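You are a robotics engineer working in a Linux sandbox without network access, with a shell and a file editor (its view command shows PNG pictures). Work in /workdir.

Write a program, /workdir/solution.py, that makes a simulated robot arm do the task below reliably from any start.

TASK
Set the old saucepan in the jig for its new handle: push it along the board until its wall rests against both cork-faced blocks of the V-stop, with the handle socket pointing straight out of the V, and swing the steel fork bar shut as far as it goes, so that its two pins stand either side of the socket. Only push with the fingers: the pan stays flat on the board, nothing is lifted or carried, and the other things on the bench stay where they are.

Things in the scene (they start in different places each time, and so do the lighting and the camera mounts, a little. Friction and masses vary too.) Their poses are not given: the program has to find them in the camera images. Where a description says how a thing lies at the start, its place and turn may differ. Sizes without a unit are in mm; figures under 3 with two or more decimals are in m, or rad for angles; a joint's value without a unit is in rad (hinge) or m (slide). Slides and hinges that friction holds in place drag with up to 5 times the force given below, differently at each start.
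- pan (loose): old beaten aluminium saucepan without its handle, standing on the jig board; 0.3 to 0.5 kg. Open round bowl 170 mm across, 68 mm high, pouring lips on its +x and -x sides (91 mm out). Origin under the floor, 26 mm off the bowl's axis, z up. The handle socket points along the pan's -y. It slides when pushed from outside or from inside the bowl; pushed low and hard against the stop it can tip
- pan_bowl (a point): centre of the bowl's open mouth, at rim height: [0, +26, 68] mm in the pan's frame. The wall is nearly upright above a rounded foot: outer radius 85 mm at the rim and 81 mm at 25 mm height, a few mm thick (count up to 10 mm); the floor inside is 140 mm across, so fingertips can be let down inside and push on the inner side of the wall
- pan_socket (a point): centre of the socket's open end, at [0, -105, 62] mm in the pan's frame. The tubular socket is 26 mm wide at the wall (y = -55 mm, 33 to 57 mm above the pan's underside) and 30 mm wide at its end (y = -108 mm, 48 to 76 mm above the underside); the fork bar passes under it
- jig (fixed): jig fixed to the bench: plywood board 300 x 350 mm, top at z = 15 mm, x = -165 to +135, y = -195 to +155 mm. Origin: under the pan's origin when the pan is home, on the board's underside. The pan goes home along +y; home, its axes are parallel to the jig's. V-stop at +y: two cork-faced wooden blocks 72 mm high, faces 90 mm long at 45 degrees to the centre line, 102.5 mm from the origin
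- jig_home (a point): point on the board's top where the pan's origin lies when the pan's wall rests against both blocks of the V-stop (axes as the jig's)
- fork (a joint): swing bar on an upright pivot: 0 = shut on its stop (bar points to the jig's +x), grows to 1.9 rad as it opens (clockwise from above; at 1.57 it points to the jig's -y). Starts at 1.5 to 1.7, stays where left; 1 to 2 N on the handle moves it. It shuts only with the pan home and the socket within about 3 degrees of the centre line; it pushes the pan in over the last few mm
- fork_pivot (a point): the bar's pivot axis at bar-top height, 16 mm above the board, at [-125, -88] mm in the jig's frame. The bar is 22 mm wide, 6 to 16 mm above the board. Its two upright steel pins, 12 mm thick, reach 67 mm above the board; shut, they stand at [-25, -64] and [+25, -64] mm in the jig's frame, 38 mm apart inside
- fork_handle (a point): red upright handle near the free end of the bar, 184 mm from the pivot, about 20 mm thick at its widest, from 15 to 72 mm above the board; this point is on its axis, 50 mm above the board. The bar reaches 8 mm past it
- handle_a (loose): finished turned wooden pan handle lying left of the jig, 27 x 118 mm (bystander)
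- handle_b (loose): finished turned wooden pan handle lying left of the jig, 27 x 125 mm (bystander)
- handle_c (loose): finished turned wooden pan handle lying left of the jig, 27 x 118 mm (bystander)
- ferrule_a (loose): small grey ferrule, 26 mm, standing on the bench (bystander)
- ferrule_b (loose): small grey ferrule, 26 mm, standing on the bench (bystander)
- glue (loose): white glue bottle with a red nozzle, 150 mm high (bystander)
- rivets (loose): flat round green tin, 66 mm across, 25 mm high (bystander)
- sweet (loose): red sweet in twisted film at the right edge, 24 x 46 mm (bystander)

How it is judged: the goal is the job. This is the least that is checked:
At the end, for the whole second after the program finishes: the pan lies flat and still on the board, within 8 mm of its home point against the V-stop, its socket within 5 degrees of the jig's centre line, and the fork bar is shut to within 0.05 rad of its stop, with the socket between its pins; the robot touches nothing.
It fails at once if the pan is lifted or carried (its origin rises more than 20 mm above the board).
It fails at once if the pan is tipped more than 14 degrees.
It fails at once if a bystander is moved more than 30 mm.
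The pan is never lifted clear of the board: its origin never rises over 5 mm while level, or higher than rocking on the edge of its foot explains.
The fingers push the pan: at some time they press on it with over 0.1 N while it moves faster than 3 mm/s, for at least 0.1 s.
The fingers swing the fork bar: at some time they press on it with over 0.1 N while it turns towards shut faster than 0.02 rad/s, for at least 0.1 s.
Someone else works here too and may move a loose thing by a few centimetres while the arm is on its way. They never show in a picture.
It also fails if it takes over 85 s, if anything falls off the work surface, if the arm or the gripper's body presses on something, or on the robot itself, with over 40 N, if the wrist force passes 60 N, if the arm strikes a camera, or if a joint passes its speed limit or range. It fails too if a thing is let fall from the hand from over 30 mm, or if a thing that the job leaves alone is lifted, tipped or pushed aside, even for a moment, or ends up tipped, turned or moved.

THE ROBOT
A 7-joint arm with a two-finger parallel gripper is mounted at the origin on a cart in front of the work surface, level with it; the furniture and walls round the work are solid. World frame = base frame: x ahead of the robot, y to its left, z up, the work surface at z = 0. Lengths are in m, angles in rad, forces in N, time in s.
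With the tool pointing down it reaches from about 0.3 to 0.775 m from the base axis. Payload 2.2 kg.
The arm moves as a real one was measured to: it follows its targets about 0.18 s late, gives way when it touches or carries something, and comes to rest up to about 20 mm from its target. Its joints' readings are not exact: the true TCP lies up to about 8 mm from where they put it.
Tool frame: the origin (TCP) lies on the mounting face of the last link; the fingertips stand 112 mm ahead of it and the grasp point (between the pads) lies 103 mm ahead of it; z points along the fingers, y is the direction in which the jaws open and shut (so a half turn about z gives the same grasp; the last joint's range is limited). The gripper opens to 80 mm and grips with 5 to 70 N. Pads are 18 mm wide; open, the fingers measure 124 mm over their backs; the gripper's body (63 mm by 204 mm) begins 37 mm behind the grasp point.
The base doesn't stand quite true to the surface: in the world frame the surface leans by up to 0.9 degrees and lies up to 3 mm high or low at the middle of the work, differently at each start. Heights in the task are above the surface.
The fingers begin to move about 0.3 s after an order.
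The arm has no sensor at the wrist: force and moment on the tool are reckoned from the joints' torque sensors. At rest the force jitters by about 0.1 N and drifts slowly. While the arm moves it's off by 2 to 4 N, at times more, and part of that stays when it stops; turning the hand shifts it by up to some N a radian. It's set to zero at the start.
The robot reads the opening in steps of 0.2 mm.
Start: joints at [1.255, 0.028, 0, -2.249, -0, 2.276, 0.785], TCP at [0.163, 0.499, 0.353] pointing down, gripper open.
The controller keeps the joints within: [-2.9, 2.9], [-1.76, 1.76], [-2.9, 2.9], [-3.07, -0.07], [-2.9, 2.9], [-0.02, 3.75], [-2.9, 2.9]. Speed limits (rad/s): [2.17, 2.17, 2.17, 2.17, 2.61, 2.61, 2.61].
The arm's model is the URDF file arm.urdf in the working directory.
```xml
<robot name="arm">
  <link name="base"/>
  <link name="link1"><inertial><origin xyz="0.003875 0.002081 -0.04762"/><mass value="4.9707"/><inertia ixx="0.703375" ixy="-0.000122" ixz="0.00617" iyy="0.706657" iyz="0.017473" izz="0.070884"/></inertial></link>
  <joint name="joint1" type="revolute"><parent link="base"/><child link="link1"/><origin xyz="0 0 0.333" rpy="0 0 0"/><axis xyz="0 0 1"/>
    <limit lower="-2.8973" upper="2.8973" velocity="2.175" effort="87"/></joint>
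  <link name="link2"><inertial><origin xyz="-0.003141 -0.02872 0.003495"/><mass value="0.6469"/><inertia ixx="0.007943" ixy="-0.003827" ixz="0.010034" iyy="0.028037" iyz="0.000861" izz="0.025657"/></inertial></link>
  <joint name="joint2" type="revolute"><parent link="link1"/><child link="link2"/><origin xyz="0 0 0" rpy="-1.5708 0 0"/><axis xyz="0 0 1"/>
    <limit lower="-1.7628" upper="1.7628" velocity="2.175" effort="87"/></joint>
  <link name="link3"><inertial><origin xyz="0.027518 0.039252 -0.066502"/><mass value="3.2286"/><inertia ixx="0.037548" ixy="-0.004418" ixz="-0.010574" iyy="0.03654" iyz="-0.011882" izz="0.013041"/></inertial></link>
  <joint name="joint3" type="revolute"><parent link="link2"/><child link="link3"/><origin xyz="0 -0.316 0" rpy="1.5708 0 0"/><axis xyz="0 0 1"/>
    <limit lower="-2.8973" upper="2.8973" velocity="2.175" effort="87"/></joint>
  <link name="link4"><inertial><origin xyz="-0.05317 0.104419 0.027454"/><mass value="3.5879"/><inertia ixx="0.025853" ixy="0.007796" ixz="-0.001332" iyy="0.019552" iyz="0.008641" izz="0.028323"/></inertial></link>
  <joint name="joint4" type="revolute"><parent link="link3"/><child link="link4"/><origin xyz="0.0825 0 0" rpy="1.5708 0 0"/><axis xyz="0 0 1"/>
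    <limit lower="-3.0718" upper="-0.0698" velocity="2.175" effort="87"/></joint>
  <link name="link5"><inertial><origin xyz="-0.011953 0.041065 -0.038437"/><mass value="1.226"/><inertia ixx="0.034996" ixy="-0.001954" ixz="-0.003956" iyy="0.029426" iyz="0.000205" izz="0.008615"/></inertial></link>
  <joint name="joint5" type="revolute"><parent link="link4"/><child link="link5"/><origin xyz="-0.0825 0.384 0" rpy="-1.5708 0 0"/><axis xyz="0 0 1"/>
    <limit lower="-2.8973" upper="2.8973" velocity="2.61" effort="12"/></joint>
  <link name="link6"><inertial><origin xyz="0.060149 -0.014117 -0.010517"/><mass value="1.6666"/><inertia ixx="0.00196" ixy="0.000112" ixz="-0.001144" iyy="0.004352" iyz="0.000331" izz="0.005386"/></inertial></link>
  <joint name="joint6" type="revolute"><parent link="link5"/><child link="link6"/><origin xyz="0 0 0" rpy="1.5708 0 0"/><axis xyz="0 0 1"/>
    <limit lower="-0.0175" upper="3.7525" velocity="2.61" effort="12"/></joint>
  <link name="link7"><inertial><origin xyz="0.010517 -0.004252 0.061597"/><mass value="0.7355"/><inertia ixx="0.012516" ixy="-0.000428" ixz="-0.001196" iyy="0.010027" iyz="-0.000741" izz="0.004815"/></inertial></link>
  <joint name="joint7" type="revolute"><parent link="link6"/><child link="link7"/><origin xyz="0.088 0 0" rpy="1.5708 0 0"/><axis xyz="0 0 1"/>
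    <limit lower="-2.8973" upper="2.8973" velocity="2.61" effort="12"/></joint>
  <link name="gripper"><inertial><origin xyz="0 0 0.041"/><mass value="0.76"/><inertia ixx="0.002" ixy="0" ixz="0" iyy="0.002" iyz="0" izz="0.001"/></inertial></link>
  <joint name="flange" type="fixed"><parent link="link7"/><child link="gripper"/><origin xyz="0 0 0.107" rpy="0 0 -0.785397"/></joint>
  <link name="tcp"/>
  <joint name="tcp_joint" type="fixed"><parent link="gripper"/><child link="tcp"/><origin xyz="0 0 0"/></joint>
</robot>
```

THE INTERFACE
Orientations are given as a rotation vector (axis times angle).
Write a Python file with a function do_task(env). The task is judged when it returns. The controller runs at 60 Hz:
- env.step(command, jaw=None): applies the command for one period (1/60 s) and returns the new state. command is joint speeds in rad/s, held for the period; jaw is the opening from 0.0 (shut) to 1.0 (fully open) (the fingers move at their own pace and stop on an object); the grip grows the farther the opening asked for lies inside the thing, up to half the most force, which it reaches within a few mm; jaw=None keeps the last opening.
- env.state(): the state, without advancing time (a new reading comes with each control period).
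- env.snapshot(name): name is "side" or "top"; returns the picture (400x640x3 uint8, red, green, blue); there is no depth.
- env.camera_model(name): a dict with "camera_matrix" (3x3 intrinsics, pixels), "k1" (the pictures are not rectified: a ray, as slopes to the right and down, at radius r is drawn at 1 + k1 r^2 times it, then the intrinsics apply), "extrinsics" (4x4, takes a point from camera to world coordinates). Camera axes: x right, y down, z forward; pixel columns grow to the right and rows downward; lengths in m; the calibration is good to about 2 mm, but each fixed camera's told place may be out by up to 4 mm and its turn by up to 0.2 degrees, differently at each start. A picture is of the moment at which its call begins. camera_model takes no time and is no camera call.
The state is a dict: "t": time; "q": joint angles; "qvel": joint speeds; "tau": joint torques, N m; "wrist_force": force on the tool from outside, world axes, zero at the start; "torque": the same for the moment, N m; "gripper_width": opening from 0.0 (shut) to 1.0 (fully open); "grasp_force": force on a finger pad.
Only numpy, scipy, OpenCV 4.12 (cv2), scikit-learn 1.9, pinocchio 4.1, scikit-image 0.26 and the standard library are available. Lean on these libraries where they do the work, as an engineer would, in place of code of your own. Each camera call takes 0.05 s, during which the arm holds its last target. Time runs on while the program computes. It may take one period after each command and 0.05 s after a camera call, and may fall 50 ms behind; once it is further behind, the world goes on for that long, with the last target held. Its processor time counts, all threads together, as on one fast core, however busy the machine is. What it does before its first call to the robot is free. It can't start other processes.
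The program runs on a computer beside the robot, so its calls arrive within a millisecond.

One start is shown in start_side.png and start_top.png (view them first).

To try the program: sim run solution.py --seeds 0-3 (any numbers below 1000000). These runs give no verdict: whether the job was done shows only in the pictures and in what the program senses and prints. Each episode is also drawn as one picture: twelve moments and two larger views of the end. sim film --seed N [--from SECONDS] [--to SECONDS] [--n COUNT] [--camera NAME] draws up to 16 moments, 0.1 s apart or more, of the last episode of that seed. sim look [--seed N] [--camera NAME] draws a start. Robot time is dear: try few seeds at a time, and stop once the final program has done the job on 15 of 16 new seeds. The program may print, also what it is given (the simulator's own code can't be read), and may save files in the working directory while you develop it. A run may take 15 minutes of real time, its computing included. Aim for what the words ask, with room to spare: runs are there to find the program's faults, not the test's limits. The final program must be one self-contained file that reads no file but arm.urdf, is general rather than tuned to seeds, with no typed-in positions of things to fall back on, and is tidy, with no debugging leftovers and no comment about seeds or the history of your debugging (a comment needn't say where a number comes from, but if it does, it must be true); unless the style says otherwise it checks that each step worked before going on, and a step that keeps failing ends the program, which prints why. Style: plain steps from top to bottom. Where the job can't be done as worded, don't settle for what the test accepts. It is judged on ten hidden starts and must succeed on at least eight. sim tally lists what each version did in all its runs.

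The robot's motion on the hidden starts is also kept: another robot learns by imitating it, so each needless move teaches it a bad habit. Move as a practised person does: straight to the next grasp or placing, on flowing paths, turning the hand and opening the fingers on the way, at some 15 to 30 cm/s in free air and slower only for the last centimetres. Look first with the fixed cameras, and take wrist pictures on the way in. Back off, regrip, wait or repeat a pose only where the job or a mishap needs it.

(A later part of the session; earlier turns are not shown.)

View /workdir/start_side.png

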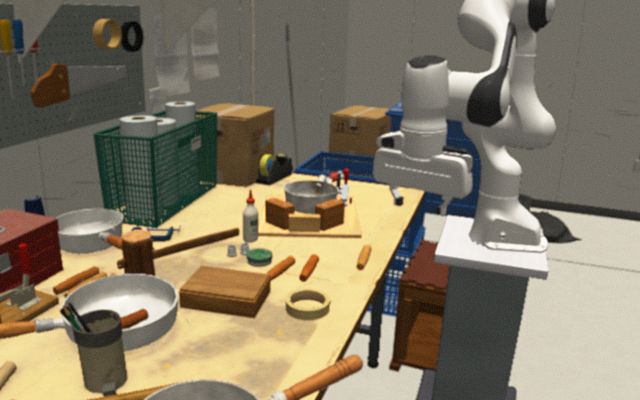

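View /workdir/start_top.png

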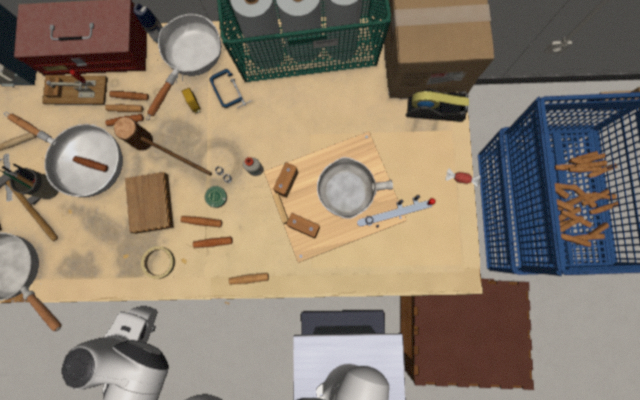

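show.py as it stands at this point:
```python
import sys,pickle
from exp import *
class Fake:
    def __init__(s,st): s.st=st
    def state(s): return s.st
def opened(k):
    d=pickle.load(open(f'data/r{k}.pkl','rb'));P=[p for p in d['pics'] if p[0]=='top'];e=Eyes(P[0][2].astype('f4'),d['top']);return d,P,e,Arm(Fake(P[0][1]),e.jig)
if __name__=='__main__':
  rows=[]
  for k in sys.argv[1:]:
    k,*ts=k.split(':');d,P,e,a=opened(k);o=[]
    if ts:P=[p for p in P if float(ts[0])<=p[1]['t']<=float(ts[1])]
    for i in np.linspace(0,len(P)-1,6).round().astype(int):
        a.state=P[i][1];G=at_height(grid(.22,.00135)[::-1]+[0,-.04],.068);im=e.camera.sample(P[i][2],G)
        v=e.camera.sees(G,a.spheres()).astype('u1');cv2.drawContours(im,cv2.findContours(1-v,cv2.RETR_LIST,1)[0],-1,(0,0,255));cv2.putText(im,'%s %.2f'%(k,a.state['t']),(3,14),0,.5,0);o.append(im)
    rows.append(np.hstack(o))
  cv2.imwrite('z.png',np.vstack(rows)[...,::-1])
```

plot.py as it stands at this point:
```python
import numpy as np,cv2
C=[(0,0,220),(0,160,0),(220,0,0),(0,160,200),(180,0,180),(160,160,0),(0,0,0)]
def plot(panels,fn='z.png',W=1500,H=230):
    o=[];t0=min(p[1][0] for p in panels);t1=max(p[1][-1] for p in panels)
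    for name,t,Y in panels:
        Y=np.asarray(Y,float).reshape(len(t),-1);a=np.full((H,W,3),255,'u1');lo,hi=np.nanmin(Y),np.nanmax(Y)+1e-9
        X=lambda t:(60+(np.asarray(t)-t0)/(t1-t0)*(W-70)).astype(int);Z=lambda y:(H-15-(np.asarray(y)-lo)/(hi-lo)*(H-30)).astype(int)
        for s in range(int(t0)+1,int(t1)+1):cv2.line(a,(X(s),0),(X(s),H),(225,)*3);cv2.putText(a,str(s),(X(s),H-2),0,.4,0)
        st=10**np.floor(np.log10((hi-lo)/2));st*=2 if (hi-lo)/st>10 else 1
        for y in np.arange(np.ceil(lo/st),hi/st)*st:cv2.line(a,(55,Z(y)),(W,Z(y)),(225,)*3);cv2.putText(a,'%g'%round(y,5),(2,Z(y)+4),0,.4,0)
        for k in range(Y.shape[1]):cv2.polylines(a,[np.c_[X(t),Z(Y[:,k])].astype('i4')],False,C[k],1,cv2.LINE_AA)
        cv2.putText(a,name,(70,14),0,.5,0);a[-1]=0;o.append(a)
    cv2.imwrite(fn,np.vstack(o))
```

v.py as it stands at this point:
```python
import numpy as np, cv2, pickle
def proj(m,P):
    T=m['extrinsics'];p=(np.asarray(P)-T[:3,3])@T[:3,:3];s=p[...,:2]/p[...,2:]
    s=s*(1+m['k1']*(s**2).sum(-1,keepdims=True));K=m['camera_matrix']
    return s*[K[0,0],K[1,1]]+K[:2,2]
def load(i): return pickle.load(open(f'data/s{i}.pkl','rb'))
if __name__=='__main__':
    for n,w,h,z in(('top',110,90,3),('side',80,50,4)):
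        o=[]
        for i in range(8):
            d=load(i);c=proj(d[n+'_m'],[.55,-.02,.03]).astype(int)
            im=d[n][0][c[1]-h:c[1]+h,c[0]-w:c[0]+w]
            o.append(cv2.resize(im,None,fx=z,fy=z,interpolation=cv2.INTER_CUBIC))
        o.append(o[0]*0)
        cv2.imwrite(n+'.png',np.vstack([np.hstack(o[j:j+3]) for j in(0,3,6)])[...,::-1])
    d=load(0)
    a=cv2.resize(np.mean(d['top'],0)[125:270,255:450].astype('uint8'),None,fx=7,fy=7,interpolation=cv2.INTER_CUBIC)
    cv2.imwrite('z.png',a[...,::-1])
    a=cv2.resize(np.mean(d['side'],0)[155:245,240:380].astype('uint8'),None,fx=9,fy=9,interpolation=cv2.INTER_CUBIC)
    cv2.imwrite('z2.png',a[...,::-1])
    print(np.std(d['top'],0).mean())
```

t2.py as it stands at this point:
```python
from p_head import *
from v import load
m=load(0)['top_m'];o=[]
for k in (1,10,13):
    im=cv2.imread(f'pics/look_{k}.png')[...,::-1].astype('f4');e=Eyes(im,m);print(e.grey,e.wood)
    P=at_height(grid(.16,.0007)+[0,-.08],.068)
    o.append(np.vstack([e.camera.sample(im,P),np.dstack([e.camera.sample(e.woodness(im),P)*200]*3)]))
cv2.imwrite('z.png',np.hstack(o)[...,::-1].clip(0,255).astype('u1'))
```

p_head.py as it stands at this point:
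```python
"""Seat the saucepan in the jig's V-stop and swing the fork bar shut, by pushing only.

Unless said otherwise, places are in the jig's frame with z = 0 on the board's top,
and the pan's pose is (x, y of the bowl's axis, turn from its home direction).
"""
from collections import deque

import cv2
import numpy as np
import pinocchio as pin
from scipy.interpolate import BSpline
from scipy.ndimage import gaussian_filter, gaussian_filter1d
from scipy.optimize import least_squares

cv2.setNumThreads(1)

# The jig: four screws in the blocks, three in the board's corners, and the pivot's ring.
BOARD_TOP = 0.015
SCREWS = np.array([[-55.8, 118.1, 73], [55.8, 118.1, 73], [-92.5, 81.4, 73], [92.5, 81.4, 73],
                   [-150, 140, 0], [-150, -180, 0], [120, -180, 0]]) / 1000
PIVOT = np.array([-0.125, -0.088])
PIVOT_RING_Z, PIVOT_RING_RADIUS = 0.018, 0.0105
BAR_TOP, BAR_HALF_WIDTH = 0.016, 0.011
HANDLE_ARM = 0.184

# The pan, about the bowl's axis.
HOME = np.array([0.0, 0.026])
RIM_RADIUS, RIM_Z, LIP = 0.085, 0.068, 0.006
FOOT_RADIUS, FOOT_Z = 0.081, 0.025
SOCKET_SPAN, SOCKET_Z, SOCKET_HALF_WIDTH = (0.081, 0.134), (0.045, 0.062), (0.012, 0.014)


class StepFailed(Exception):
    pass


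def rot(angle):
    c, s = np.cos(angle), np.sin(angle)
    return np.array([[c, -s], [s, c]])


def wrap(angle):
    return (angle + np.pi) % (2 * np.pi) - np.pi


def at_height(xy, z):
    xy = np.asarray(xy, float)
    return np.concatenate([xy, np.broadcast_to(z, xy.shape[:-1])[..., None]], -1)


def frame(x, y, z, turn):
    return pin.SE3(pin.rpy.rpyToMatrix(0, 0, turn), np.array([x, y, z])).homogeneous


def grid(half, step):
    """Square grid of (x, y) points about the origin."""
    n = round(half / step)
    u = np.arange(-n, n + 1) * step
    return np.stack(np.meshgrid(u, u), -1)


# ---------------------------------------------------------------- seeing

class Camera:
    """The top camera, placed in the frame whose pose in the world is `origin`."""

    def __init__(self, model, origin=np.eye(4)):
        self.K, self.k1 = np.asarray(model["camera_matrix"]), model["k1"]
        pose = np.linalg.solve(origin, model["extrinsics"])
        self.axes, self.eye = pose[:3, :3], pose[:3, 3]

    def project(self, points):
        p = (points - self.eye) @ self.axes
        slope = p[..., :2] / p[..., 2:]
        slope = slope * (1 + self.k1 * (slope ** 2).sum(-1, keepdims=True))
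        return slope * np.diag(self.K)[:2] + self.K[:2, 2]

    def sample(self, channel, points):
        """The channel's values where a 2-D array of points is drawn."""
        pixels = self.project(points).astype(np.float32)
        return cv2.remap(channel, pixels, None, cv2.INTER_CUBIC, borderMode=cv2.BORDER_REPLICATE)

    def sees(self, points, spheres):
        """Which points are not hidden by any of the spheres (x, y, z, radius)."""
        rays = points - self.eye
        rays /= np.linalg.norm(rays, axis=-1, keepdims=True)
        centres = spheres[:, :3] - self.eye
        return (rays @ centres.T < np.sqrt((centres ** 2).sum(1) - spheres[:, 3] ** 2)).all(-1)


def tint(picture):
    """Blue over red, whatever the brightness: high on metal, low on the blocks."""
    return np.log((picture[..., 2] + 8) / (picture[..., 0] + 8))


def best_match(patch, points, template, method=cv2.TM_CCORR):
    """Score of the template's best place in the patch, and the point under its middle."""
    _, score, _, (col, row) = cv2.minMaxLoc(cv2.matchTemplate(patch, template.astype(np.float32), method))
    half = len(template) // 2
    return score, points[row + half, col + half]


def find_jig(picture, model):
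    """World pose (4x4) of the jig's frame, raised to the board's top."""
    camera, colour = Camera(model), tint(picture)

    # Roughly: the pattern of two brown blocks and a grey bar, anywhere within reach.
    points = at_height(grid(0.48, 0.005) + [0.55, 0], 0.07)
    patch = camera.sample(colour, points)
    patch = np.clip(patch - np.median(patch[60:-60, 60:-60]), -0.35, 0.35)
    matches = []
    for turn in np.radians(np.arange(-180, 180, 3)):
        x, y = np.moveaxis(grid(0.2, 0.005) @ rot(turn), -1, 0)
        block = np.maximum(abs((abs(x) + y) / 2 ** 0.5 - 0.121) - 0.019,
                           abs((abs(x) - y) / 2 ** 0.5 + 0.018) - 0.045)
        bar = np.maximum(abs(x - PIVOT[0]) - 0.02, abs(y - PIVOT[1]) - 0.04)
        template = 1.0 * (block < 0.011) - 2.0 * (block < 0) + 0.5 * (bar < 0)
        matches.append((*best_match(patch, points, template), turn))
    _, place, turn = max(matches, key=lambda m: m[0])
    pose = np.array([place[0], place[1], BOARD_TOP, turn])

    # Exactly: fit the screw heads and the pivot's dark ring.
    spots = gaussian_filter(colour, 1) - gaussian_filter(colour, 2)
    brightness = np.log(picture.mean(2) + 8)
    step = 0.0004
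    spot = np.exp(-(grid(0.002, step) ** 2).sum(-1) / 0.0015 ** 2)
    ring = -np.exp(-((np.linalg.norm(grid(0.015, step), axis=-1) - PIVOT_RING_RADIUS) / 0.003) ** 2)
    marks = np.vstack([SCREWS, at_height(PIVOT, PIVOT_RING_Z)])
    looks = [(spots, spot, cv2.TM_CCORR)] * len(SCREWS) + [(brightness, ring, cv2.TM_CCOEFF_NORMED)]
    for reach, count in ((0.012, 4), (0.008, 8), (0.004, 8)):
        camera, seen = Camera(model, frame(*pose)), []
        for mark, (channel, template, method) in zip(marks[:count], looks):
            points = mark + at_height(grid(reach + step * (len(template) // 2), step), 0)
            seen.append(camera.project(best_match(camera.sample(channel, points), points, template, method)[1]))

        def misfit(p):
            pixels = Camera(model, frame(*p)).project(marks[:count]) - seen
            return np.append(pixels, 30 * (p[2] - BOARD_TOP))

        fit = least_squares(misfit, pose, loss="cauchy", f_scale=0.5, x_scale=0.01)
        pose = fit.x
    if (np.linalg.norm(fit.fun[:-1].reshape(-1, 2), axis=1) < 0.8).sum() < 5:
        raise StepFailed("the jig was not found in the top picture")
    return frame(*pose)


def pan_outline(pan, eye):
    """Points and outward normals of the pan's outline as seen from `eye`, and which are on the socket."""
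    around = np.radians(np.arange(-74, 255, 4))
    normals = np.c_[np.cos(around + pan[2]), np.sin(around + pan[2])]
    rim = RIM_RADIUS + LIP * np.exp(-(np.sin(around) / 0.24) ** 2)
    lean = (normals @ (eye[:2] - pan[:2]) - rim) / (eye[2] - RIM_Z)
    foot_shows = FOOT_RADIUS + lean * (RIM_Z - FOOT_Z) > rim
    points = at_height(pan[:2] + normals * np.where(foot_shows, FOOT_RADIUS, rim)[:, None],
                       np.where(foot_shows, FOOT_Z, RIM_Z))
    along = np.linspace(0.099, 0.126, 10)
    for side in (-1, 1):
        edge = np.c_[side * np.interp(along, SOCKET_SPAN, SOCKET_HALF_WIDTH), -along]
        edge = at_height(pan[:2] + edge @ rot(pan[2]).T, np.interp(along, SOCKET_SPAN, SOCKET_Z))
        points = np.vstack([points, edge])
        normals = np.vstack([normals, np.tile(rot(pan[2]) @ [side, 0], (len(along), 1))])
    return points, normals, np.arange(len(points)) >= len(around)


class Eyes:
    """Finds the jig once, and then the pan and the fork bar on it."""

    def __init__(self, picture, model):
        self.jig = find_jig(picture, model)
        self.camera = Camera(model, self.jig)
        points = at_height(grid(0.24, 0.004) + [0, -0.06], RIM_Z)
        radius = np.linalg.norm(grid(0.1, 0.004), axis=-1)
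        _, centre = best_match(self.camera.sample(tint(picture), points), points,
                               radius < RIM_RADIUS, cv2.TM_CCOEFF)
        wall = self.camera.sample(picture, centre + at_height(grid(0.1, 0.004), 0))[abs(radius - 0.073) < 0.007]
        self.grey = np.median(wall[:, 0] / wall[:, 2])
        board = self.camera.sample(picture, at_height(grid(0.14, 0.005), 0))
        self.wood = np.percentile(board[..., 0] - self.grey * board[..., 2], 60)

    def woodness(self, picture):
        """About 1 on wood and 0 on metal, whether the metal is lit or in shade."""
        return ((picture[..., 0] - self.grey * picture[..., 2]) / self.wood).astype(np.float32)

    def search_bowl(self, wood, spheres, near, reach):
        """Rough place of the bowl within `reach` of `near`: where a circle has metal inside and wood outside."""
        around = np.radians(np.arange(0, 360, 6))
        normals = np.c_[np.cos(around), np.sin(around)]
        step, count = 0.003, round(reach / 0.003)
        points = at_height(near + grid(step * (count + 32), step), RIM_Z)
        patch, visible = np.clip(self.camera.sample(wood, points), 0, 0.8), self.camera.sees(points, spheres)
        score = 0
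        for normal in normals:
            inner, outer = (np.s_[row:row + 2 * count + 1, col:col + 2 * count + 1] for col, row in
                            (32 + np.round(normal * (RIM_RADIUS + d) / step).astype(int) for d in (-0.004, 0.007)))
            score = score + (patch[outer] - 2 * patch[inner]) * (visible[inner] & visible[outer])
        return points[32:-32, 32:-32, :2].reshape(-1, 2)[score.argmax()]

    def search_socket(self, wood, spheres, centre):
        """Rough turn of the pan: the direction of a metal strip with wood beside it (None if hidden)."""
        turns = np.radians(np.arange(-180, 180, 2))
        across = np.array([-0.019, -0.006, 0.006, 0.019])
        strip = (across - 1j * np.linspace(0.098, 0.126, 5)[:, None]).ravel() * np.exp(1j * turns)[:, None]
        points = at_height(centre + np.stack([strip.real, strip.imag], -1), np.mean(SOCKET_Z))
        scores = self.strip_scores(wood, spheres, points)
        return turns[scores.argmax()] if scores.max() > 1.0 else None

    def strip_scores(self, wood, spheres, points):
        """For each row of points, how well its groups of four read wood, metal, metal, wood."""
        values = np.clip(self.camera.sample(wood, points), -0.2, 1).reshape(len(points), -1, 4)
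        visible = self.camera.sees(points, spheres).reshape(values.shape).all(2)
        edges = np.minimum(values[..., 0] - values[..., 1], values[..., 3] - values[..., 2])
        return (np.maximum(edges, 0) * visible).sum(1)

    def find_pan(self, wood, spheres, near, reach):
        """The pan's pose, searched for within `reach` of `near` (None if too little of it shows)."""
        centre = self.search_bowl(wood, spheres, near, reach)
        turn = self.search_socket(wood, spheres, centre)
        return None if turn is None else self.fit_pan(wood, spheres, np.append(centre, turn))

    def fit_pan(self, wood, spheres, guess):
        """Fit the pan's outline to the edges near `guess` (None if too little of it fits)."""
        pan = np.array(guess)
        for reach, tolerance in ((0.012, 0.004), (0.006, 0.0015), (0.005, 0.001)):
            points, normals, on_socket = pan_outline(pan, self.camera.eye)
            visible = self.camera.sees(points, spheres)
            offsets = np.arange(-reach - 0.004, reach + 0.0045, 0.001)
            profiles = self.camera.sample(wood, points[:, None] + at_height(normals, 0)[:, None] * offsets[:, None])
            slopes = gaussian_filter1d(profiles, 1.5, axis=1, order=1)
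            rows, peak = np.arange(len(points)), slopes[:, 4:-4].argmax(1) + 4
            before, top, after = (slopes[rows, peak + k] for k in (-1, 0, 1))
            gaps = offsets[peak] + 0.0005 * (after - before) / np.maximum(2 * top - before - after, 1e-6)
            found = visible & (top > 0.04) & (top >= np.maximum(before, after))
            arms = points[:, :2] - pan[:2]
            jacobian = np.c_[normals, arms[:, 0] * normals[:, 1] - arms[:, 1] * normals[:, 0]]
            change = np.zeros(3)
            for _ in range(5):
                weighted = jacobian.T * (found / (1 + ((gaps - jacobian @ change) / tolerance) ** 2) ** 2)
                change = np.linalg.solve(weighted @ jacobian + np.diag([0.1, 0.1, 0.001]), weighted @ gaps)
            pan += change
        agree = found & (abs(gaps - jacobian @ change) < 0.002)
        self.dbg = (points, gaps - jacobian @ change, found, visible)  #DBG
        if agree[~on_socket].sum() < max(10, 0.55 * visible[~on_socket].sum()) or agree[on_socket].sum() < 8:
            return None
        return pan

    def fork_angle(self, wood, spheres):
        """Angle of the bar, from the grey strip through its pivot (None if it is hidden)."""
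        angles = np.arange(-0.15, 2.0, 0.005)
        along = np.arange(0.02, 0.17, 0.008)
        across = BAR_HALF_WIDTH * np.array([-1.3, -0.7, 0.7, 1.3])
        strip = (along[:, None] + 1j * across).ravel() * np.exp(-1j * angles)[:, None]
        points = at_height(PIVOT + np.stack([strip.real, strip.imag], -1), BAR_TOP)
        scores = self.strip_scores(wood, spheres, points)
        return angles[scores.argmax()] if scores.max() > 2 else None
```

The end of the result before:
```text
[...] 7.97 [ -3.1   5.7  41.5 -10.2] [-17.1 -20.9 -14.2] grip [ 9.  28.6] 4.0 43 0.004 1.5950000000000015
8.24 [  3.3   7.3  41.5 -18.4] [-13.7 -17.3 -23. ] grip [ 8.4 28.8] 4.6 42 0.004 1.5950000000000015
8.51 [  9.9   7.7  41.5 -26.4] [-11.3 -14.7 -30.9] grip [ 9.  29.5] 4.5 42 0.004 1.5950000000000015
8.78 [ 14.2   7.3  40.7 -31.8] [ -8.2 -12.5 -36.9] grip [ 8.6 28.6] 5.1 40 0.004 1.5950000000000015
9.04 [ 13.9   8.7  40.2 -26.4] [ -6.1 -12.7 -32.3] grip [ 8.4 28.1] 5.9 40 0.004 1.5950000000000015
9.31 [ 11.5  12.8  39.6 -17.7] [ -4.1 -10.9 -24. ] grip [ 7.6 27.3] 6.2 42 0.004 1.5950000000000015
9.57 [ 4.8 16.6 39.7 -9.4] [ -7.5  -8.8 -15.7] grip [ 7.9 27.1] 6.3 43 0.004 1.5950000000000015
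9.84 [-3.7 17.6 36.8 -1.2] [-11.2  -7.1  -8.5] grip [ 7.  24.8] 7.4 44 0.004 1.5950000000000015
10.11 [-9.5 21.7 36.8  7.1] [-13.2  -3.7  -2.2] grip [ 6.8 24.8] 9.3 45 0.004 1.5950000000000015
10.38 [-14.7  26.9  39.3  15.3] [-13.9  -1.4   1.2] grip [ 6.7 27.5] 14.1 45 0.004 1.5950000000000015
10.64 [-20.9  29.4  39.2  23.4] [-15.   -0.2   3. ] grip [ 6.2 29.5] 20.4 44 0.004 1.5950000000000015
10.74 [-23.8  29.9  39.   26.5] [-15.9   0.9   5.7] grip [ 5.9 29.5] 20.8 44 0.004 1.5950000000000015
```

```bash
cd /workdir; cat > t4.py <<'E'
from show import *
from plot import C
from v import load
np.set_printoptions(suppress=True,precision=1)
NO=np.zeros((0,4));items=[]
for k in '335013 317731 328514 334872 310590 311460'.split():
    d,P,e,a=opened(k);items.append((e,P[0][2]));O=[]
    for _,st,im in P:
        a.state=st
        if a.hand()[2]>.06: continue
        c=a.tool(st['q']).act(np.array([0,0,-.188]));G=c+at_height(grid(.055,.001),0);r=np.linalg.norm(grid(.036,.001),axis=-1)
        sc,p=best_match(e.camera.sample(im.mean(2).astype('f4'),G),G,(r>.029)*1.,cv2.TM_CCOEFF_NORMED);O.append(np.r_[(c-p)[:2]*1e3,sc*10])
    print(k,np.mean(O,0),np.std(O,0))
for k in (1,10): im=cv2.imread(f'pics/look_{k}.png')[...,::-1].copy();items.append((Eyes(im.astype('f4'),d['top']),im))
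for k in (1,5): d=load(k);items.append((Eyes(d['top'][0].astype('f4'),d['top_m']),d['top'][0]))
o=[]
for e,im in items:
    w=e.woodness(im);p=e.find_pan(w,NO,np.array([0,-.05]),.1)
    L=grid(.036,.0002)+[0,-.11];G=at_height(L@rot(p[2]).T+p[:2],np.interp(-L[...,1],SOCKET_SPAN,SOCKET_Z))
    r=e.camera.sample(im,G);ww=e.camera.sample(w,G);pl=np.full_like(r,255)
    for c,y in zip([(255,0,0),(0,160,0),(0,0,255),(0,0,0)],[*r[100:235].mean(0).T*1.5,ww[100:235].mean(0)*120+20]): cv2.polylines(pl,[np.c_[np.arange(361),360-y].astype('i4')],False,c,1,16)
    pl[:,[115,180,245]]=150
    o.append(np.vstack([r,pl]))
cv2.imwrite('z.png',np.vstack([np.hstack(o[:5]),np.hstack(o[5:])])[...,::-1])
E
python t4.py
```

View /workdir/z.png

```text
335013 [-0.9  3.4  7.9] [0.3 0.5 0.1]
317731 [0.3 3.7 8.2] [0.9 0.6 0.2]
328514 [5.  2.2 8.1] [0.  0.8 0.1]
334872 [3.  2.  7.3] [0.5 0.7 0.2]
310590 [1.7 4.1 8.1] [0.5 0.6 0.1]
311460 [0.1 1.1 7.4] [0.7 0.7 0.2]
Traceback (most recent call last):
  File "/workdir/t4.py", line 19, in <module>
    L=grid(.036,.0002)+[0,-.11];G=at_height(L@rot(p[2]).T+p[:2],np.interp(-L[...,1],SOCKET_SPAN,SOCKET_Z))
                                                  ~^^^
TypeError: 'NoneType' object is not subscriptable
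```

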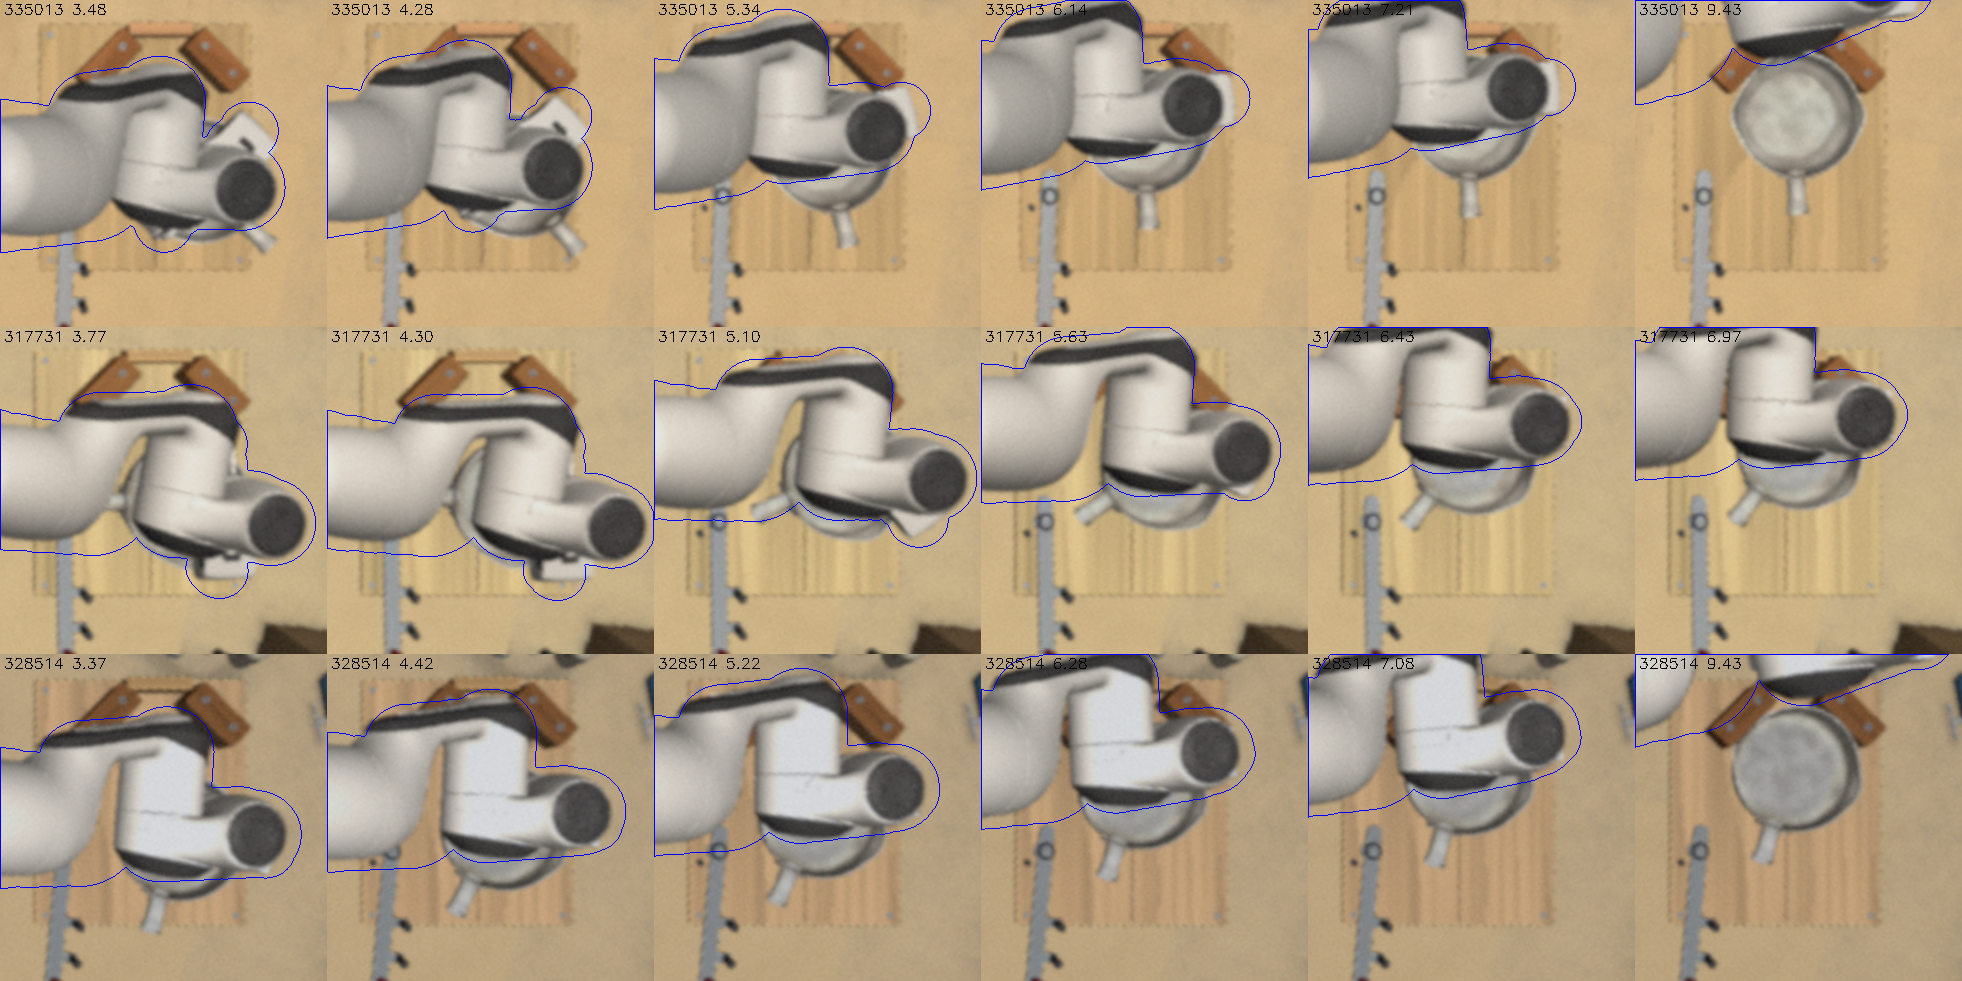

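```bash
cd /workdir; python - <<'E'
s=open('p_head.py').read()
s=s.replace("np.clip(self.camera.sample(wood, points), 0, 0.8), self","np.clip(self.camera.sample(wood, points), 0.3, 0.85), self")
s=s.replace("(patch[outer] - 2 * patch[inner])","(patch[outer] - patch[inner] - 0.15)")
open('p_head.py','w').write(s)
E
cat p_head.py p_arm.py p_exp.py p_dev.py > exp.py; sed -i 's/;p=e.find_pan(w,NO,np.array(\[0,-.05\]),.1)/&;c=e.search_bowl(w,NO,np.array([0,-.05]),.1);print(c,e.search_socket(w,NO,c),p,e.grey,e.wood)/' t4.py; python t4.py
```

View /workdir/z.png

```text
335013 [-0.9  3.4  7.9] [0.3 0.5 0.1]
317731 [0.3 3.7 8.2] [0.9 0.6 0.2]
328514 [5.  2.2 8.1] [0.  0.8 0.1]
334872 [3.  2.  7.3] [0.5 0.7 0.2]
310590 [1.7 4.1 8.1] [0.5 0.6 0.1]
311460 [0.1 1.1 7.4] [0.7 0.7 0.2]
[ 0.1 -0.1] 0.8377580409572782 [ 0.1 -0.1  0.8] 1.1271226 64.95822
[ 0.  -0.1] -1.5707963267948966 [ 0.  -0.1 -1.6] 1.1350625 56.172882
[ 0.  -0.1] -0.2792526803190927 [ 0.  -0.1 -0.3] 1.094812 56.632538
[ 0.  -0.1] 0.0 [ 0.  -0.1 -0. ] 1.0910368 42.40925
[-0.  -0.1] -0.03490658503988659 [-0.  -0.1 -0. ] 1.102911 45.741566
[ 0.  -0.1] 0.06981317007977318 [ 0.  -0.1  0. ] 1.1192927 43.418613
[ 0.  -0.1] 0.17453292519943295 [ 0.  -0.1  0.1] 1.2417669 26.319883
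[-0.  -0.1] 0.24434609527920614 [-0.  -0.1  0.2] 1.2477964 25.48577
[-0.  -0.1] 0.10471975511965978 [-0.  -0.1  0.1] 1.2022859 48.763298
[ 0.  -0.1] 0.20943951023931956 [ 0.  -0.1  0.2] 1.1383517 41.995842
```

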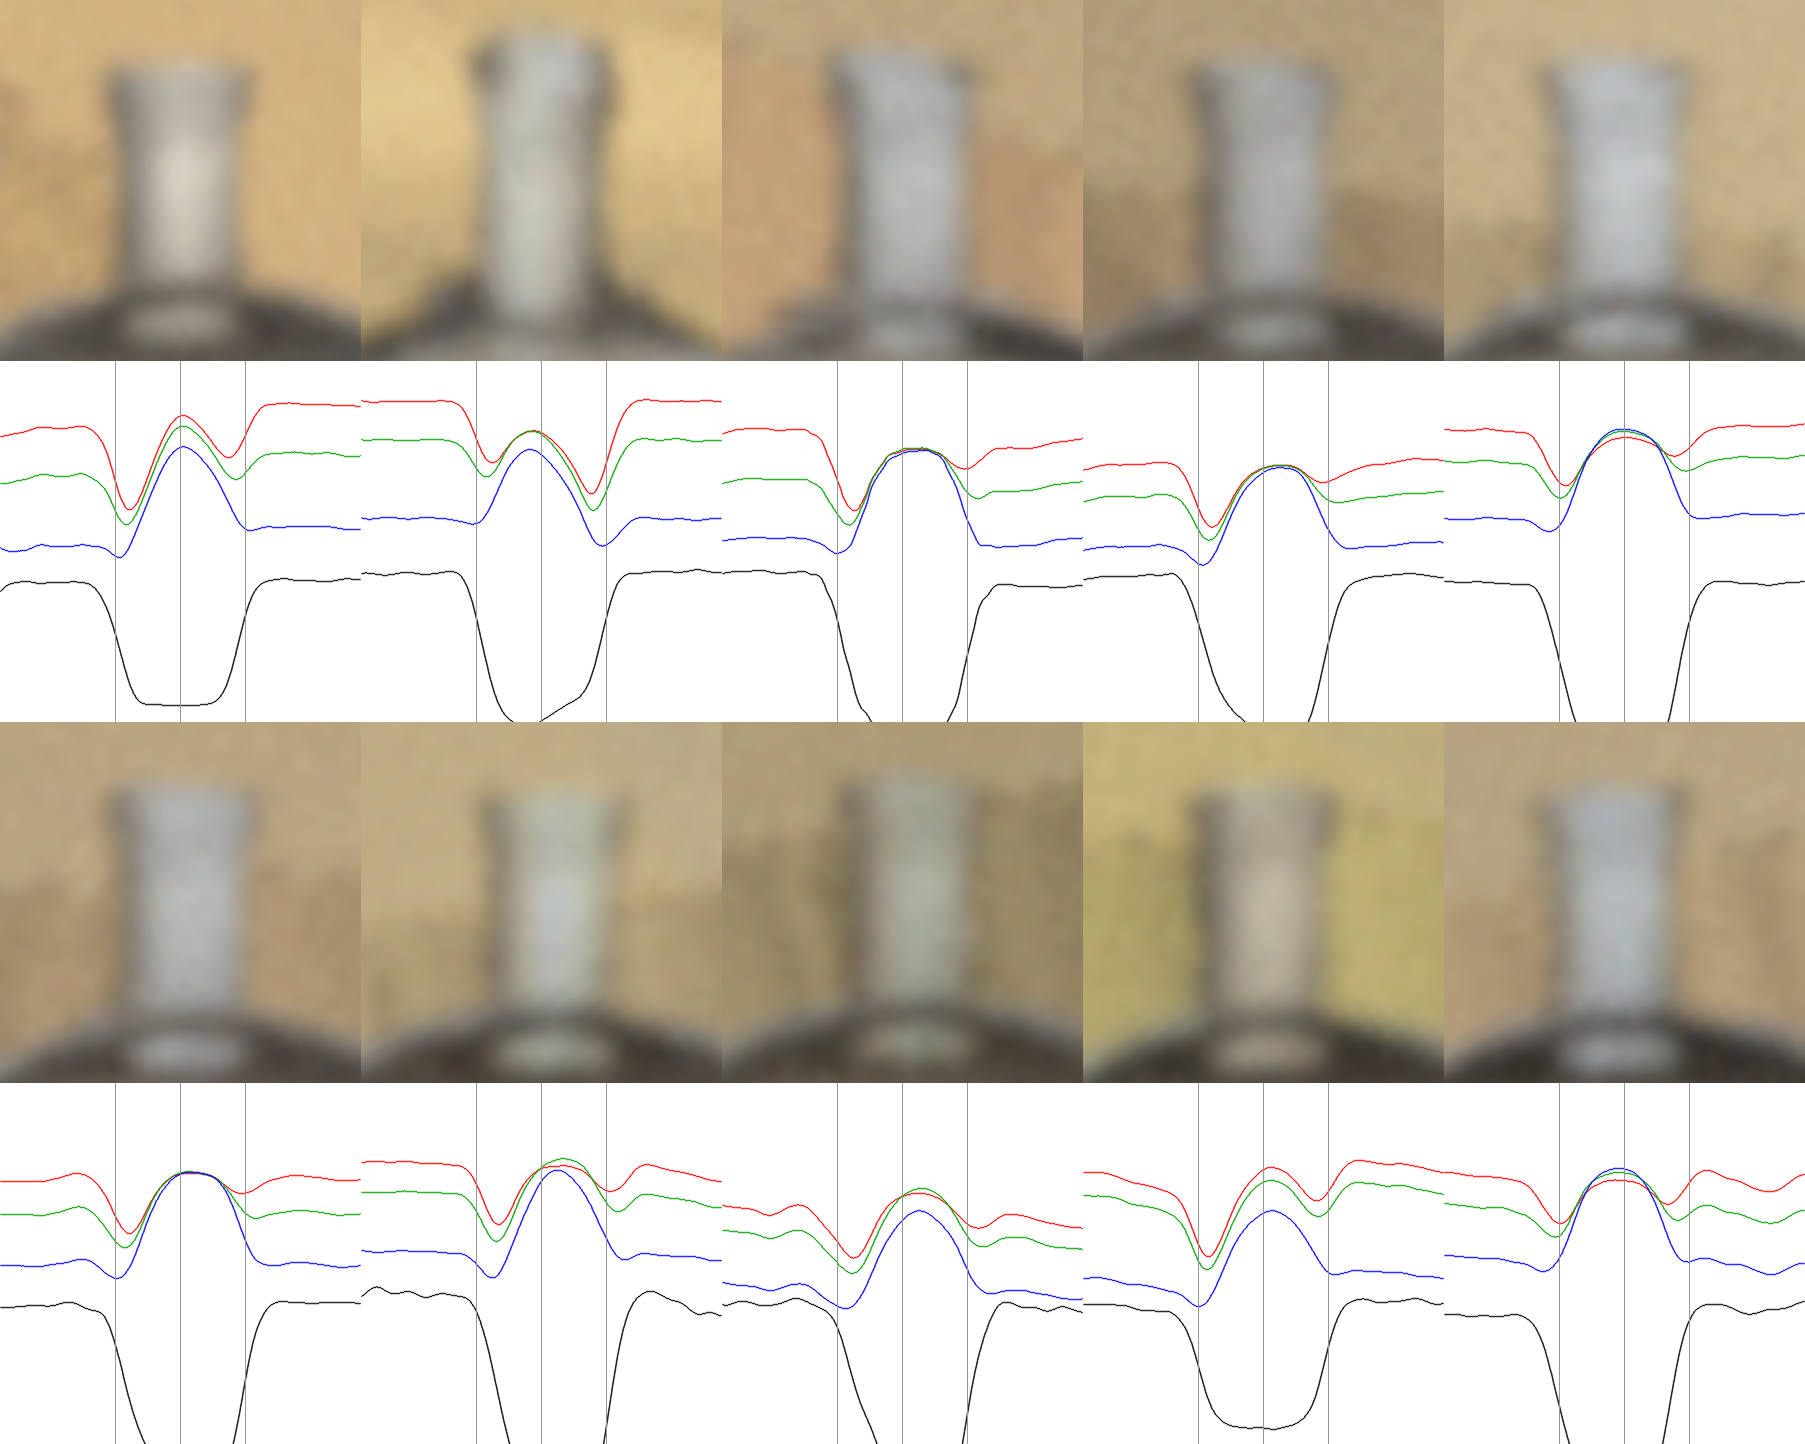

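```bash
cd /workdir; python - <<'E'
s=open('p_head.py').read()
s=s.replace('''        wall = self.camera.sample(picture, centre + at_height(grid(0.1, 0.004), 0))[abs(radius - 0.073) < 0.007]
        self.grey = np.median(wall[:, 0] / wall[:, 2])''','''        bowl = self.camera.sample(picture, centre + at_height(grid(0.1, 0.004), 0))
        floor, wall = bowl[radius < 0.04], bowl[abs(radius - 0.073) < 0.007]
        self.grey = np.mean([np.median(part[:, 0] / part[:, 2]) for part in (floor, wall)])''')
s=s.replace("gaussian_filter1d(profiles, 1.5, axis=1, order=1)","gaussian_filter1d(np.maximum(profiles, 0.1), 2, axis=1, order=1, mode=\"nearest\")").replace("top > 0.04","top > 0.03")
s=s.replace("SOCKET_SPAN, SOCKET_Z, SOCKET_HALF_WIDTH = (0.081, 0.134), (0.045, 0.062), (0.012, 0.014)","SOCKET_SPAN, SOCKET_Z, SOCKET_HALF_WIDTH = (0.081, 0.116, 0.134), (0.045, 0.056, 0.062), (0.0125, 0.0125, 0.015)")
open('p_head.py','w').write(s)
E
cat p_head.py p_arm.py p_exp.py p_dev.py > exp.py
cat > t5.py <<'E'
from show import *
np.set_printoptions(suppress=True,precision=2)
NO=np.zeros((0,4));N=np.array([0,-.05])
for k in '334872 310590 311460'.split():
    d,P,e,a=opened(k);R=np.array([e.find_pan(e.woodness(p[2]),NO,N,.1) for p in P[:9]])*[1e3,1e3,57.3];print(k,R.mean(0),R.std(0))
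for k in range(1,37):
    im=cv2.imread(f'pics/look_{k}.png')[...,::-1].astype('f4');e=Eyes(im,d['top']);g,w=e.grey,e.wood;R=[]
    for dg in(-.05,0,.05):
        e.grey=g+dg;e.wood=w-dg*115;R.append(e.find_pan(e.woodness(im),NO,N,.1))
    print(k+7,[None if r is None else round(float(r[2])*57.3,1) for r in R],end='; ')
E
python t5.py
```

```text
334872 [ 35.01 -77.91  -0.89] [0.07 0.06 0.04]
310590 [ -3.14 -87.38  -2.94] [0.11 0.14 0.06]
311460 [  1.09 -69.     3.1 ] [0.07 0.07 0.03]
8 [8.1, 7.7, 7.9]; 9 [173.9, 173.8, 173.8]; 10 [-28.8, -28.9, -28.9]; 11 [-3.7, -3.6, -3.6]; 12 [-4.5, -4.5, -4.5]; 13 [-13.7, -13.6, -13.5]; 14 [-34.0, -34.1, -34.1]; 15 [3.1, 3.1, 3.0]; 16 [20.7, 20.8, 20.8]; 17 [12.1, None, None]; 18 [-84.5, -84.5, -84.5]; 19 [-40.5, -40.5, -40.4]; 20 [124.5, 124.5, 124.4]; 21 [-5.3, -5.1, -5.2]; 22 [-55.8, -55.7, -55.7]; 23 [-0.9, -0.9, -0.8]; 24 [26.9, 26.9, 27.0]; 25 [-15.6, -15.5, -15.3]; 26 [-1.1, -1.1, -1.2]; 27 [-2.0, -2.1, -2.2]; 28 [-40.8, -40.7, -40.6]; 29 [4.4, 4.3, 4.3]; 30 [-2.2, -2.3, -2.5]; 31 [-3.5, -3.5, -3.3]; 32 [13.3, 13.2, 13.3]; 33 [93.2, 93.1, 93.0]; 34 [-171.2, -171.5, -171.8]; 35 [81.2, 81.7, 81.9]; 36 [10.5, 10.6, 10.6]; 37 [-123.3, -123.2, -123.3]; 38 [106.6, 106.8, 107.0]; 39 [-3.0, -3.1, -3.2]; 40 [3.4, 3.4, 3.3]; 41 [12.0, 11.9, 11.7]; 42 [-16.5, -16.4, -16.4]; 43 [0.5, None, None];
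```

```bash
cd /workdir; cat > t2.py <<'E'
from p_head import *
import pickle
m=pickle.load(open('data/r311460.pkl','rb'))['top'];o=[];NO=np.zeros((0,4));N=np.array([0,-.05])
for k in (1,10,36):
    im=cv2.imread(f'pics/look_{k}.png')[...,::-1].astype('f4');e=Eyes(im,m);w=e.woodness(im);c=e.search_bowl(w,NO,N,.1);print(e.grey,e.wood,c,e.search_socket(w,NO,c))
    P=at_height(grid(.2,.0008)+[0,-.05],.068)
    o.append(e.camera.sample(w,P)*150+50)
cv2.imwrite('z.png',np.hstack(o).clip(0,255).astype('u1'))
E
python t2.py
```

View /workdir/z.png

```text
1.0976635 42.19984 [ 0.009 -0.071] 0.17453292519943295
1.1094352 39.38252 [-0.018 -0.062] 0.2792526803190927
1.0954275 47.809013 [ 0.003 -0.068] 0.0
```

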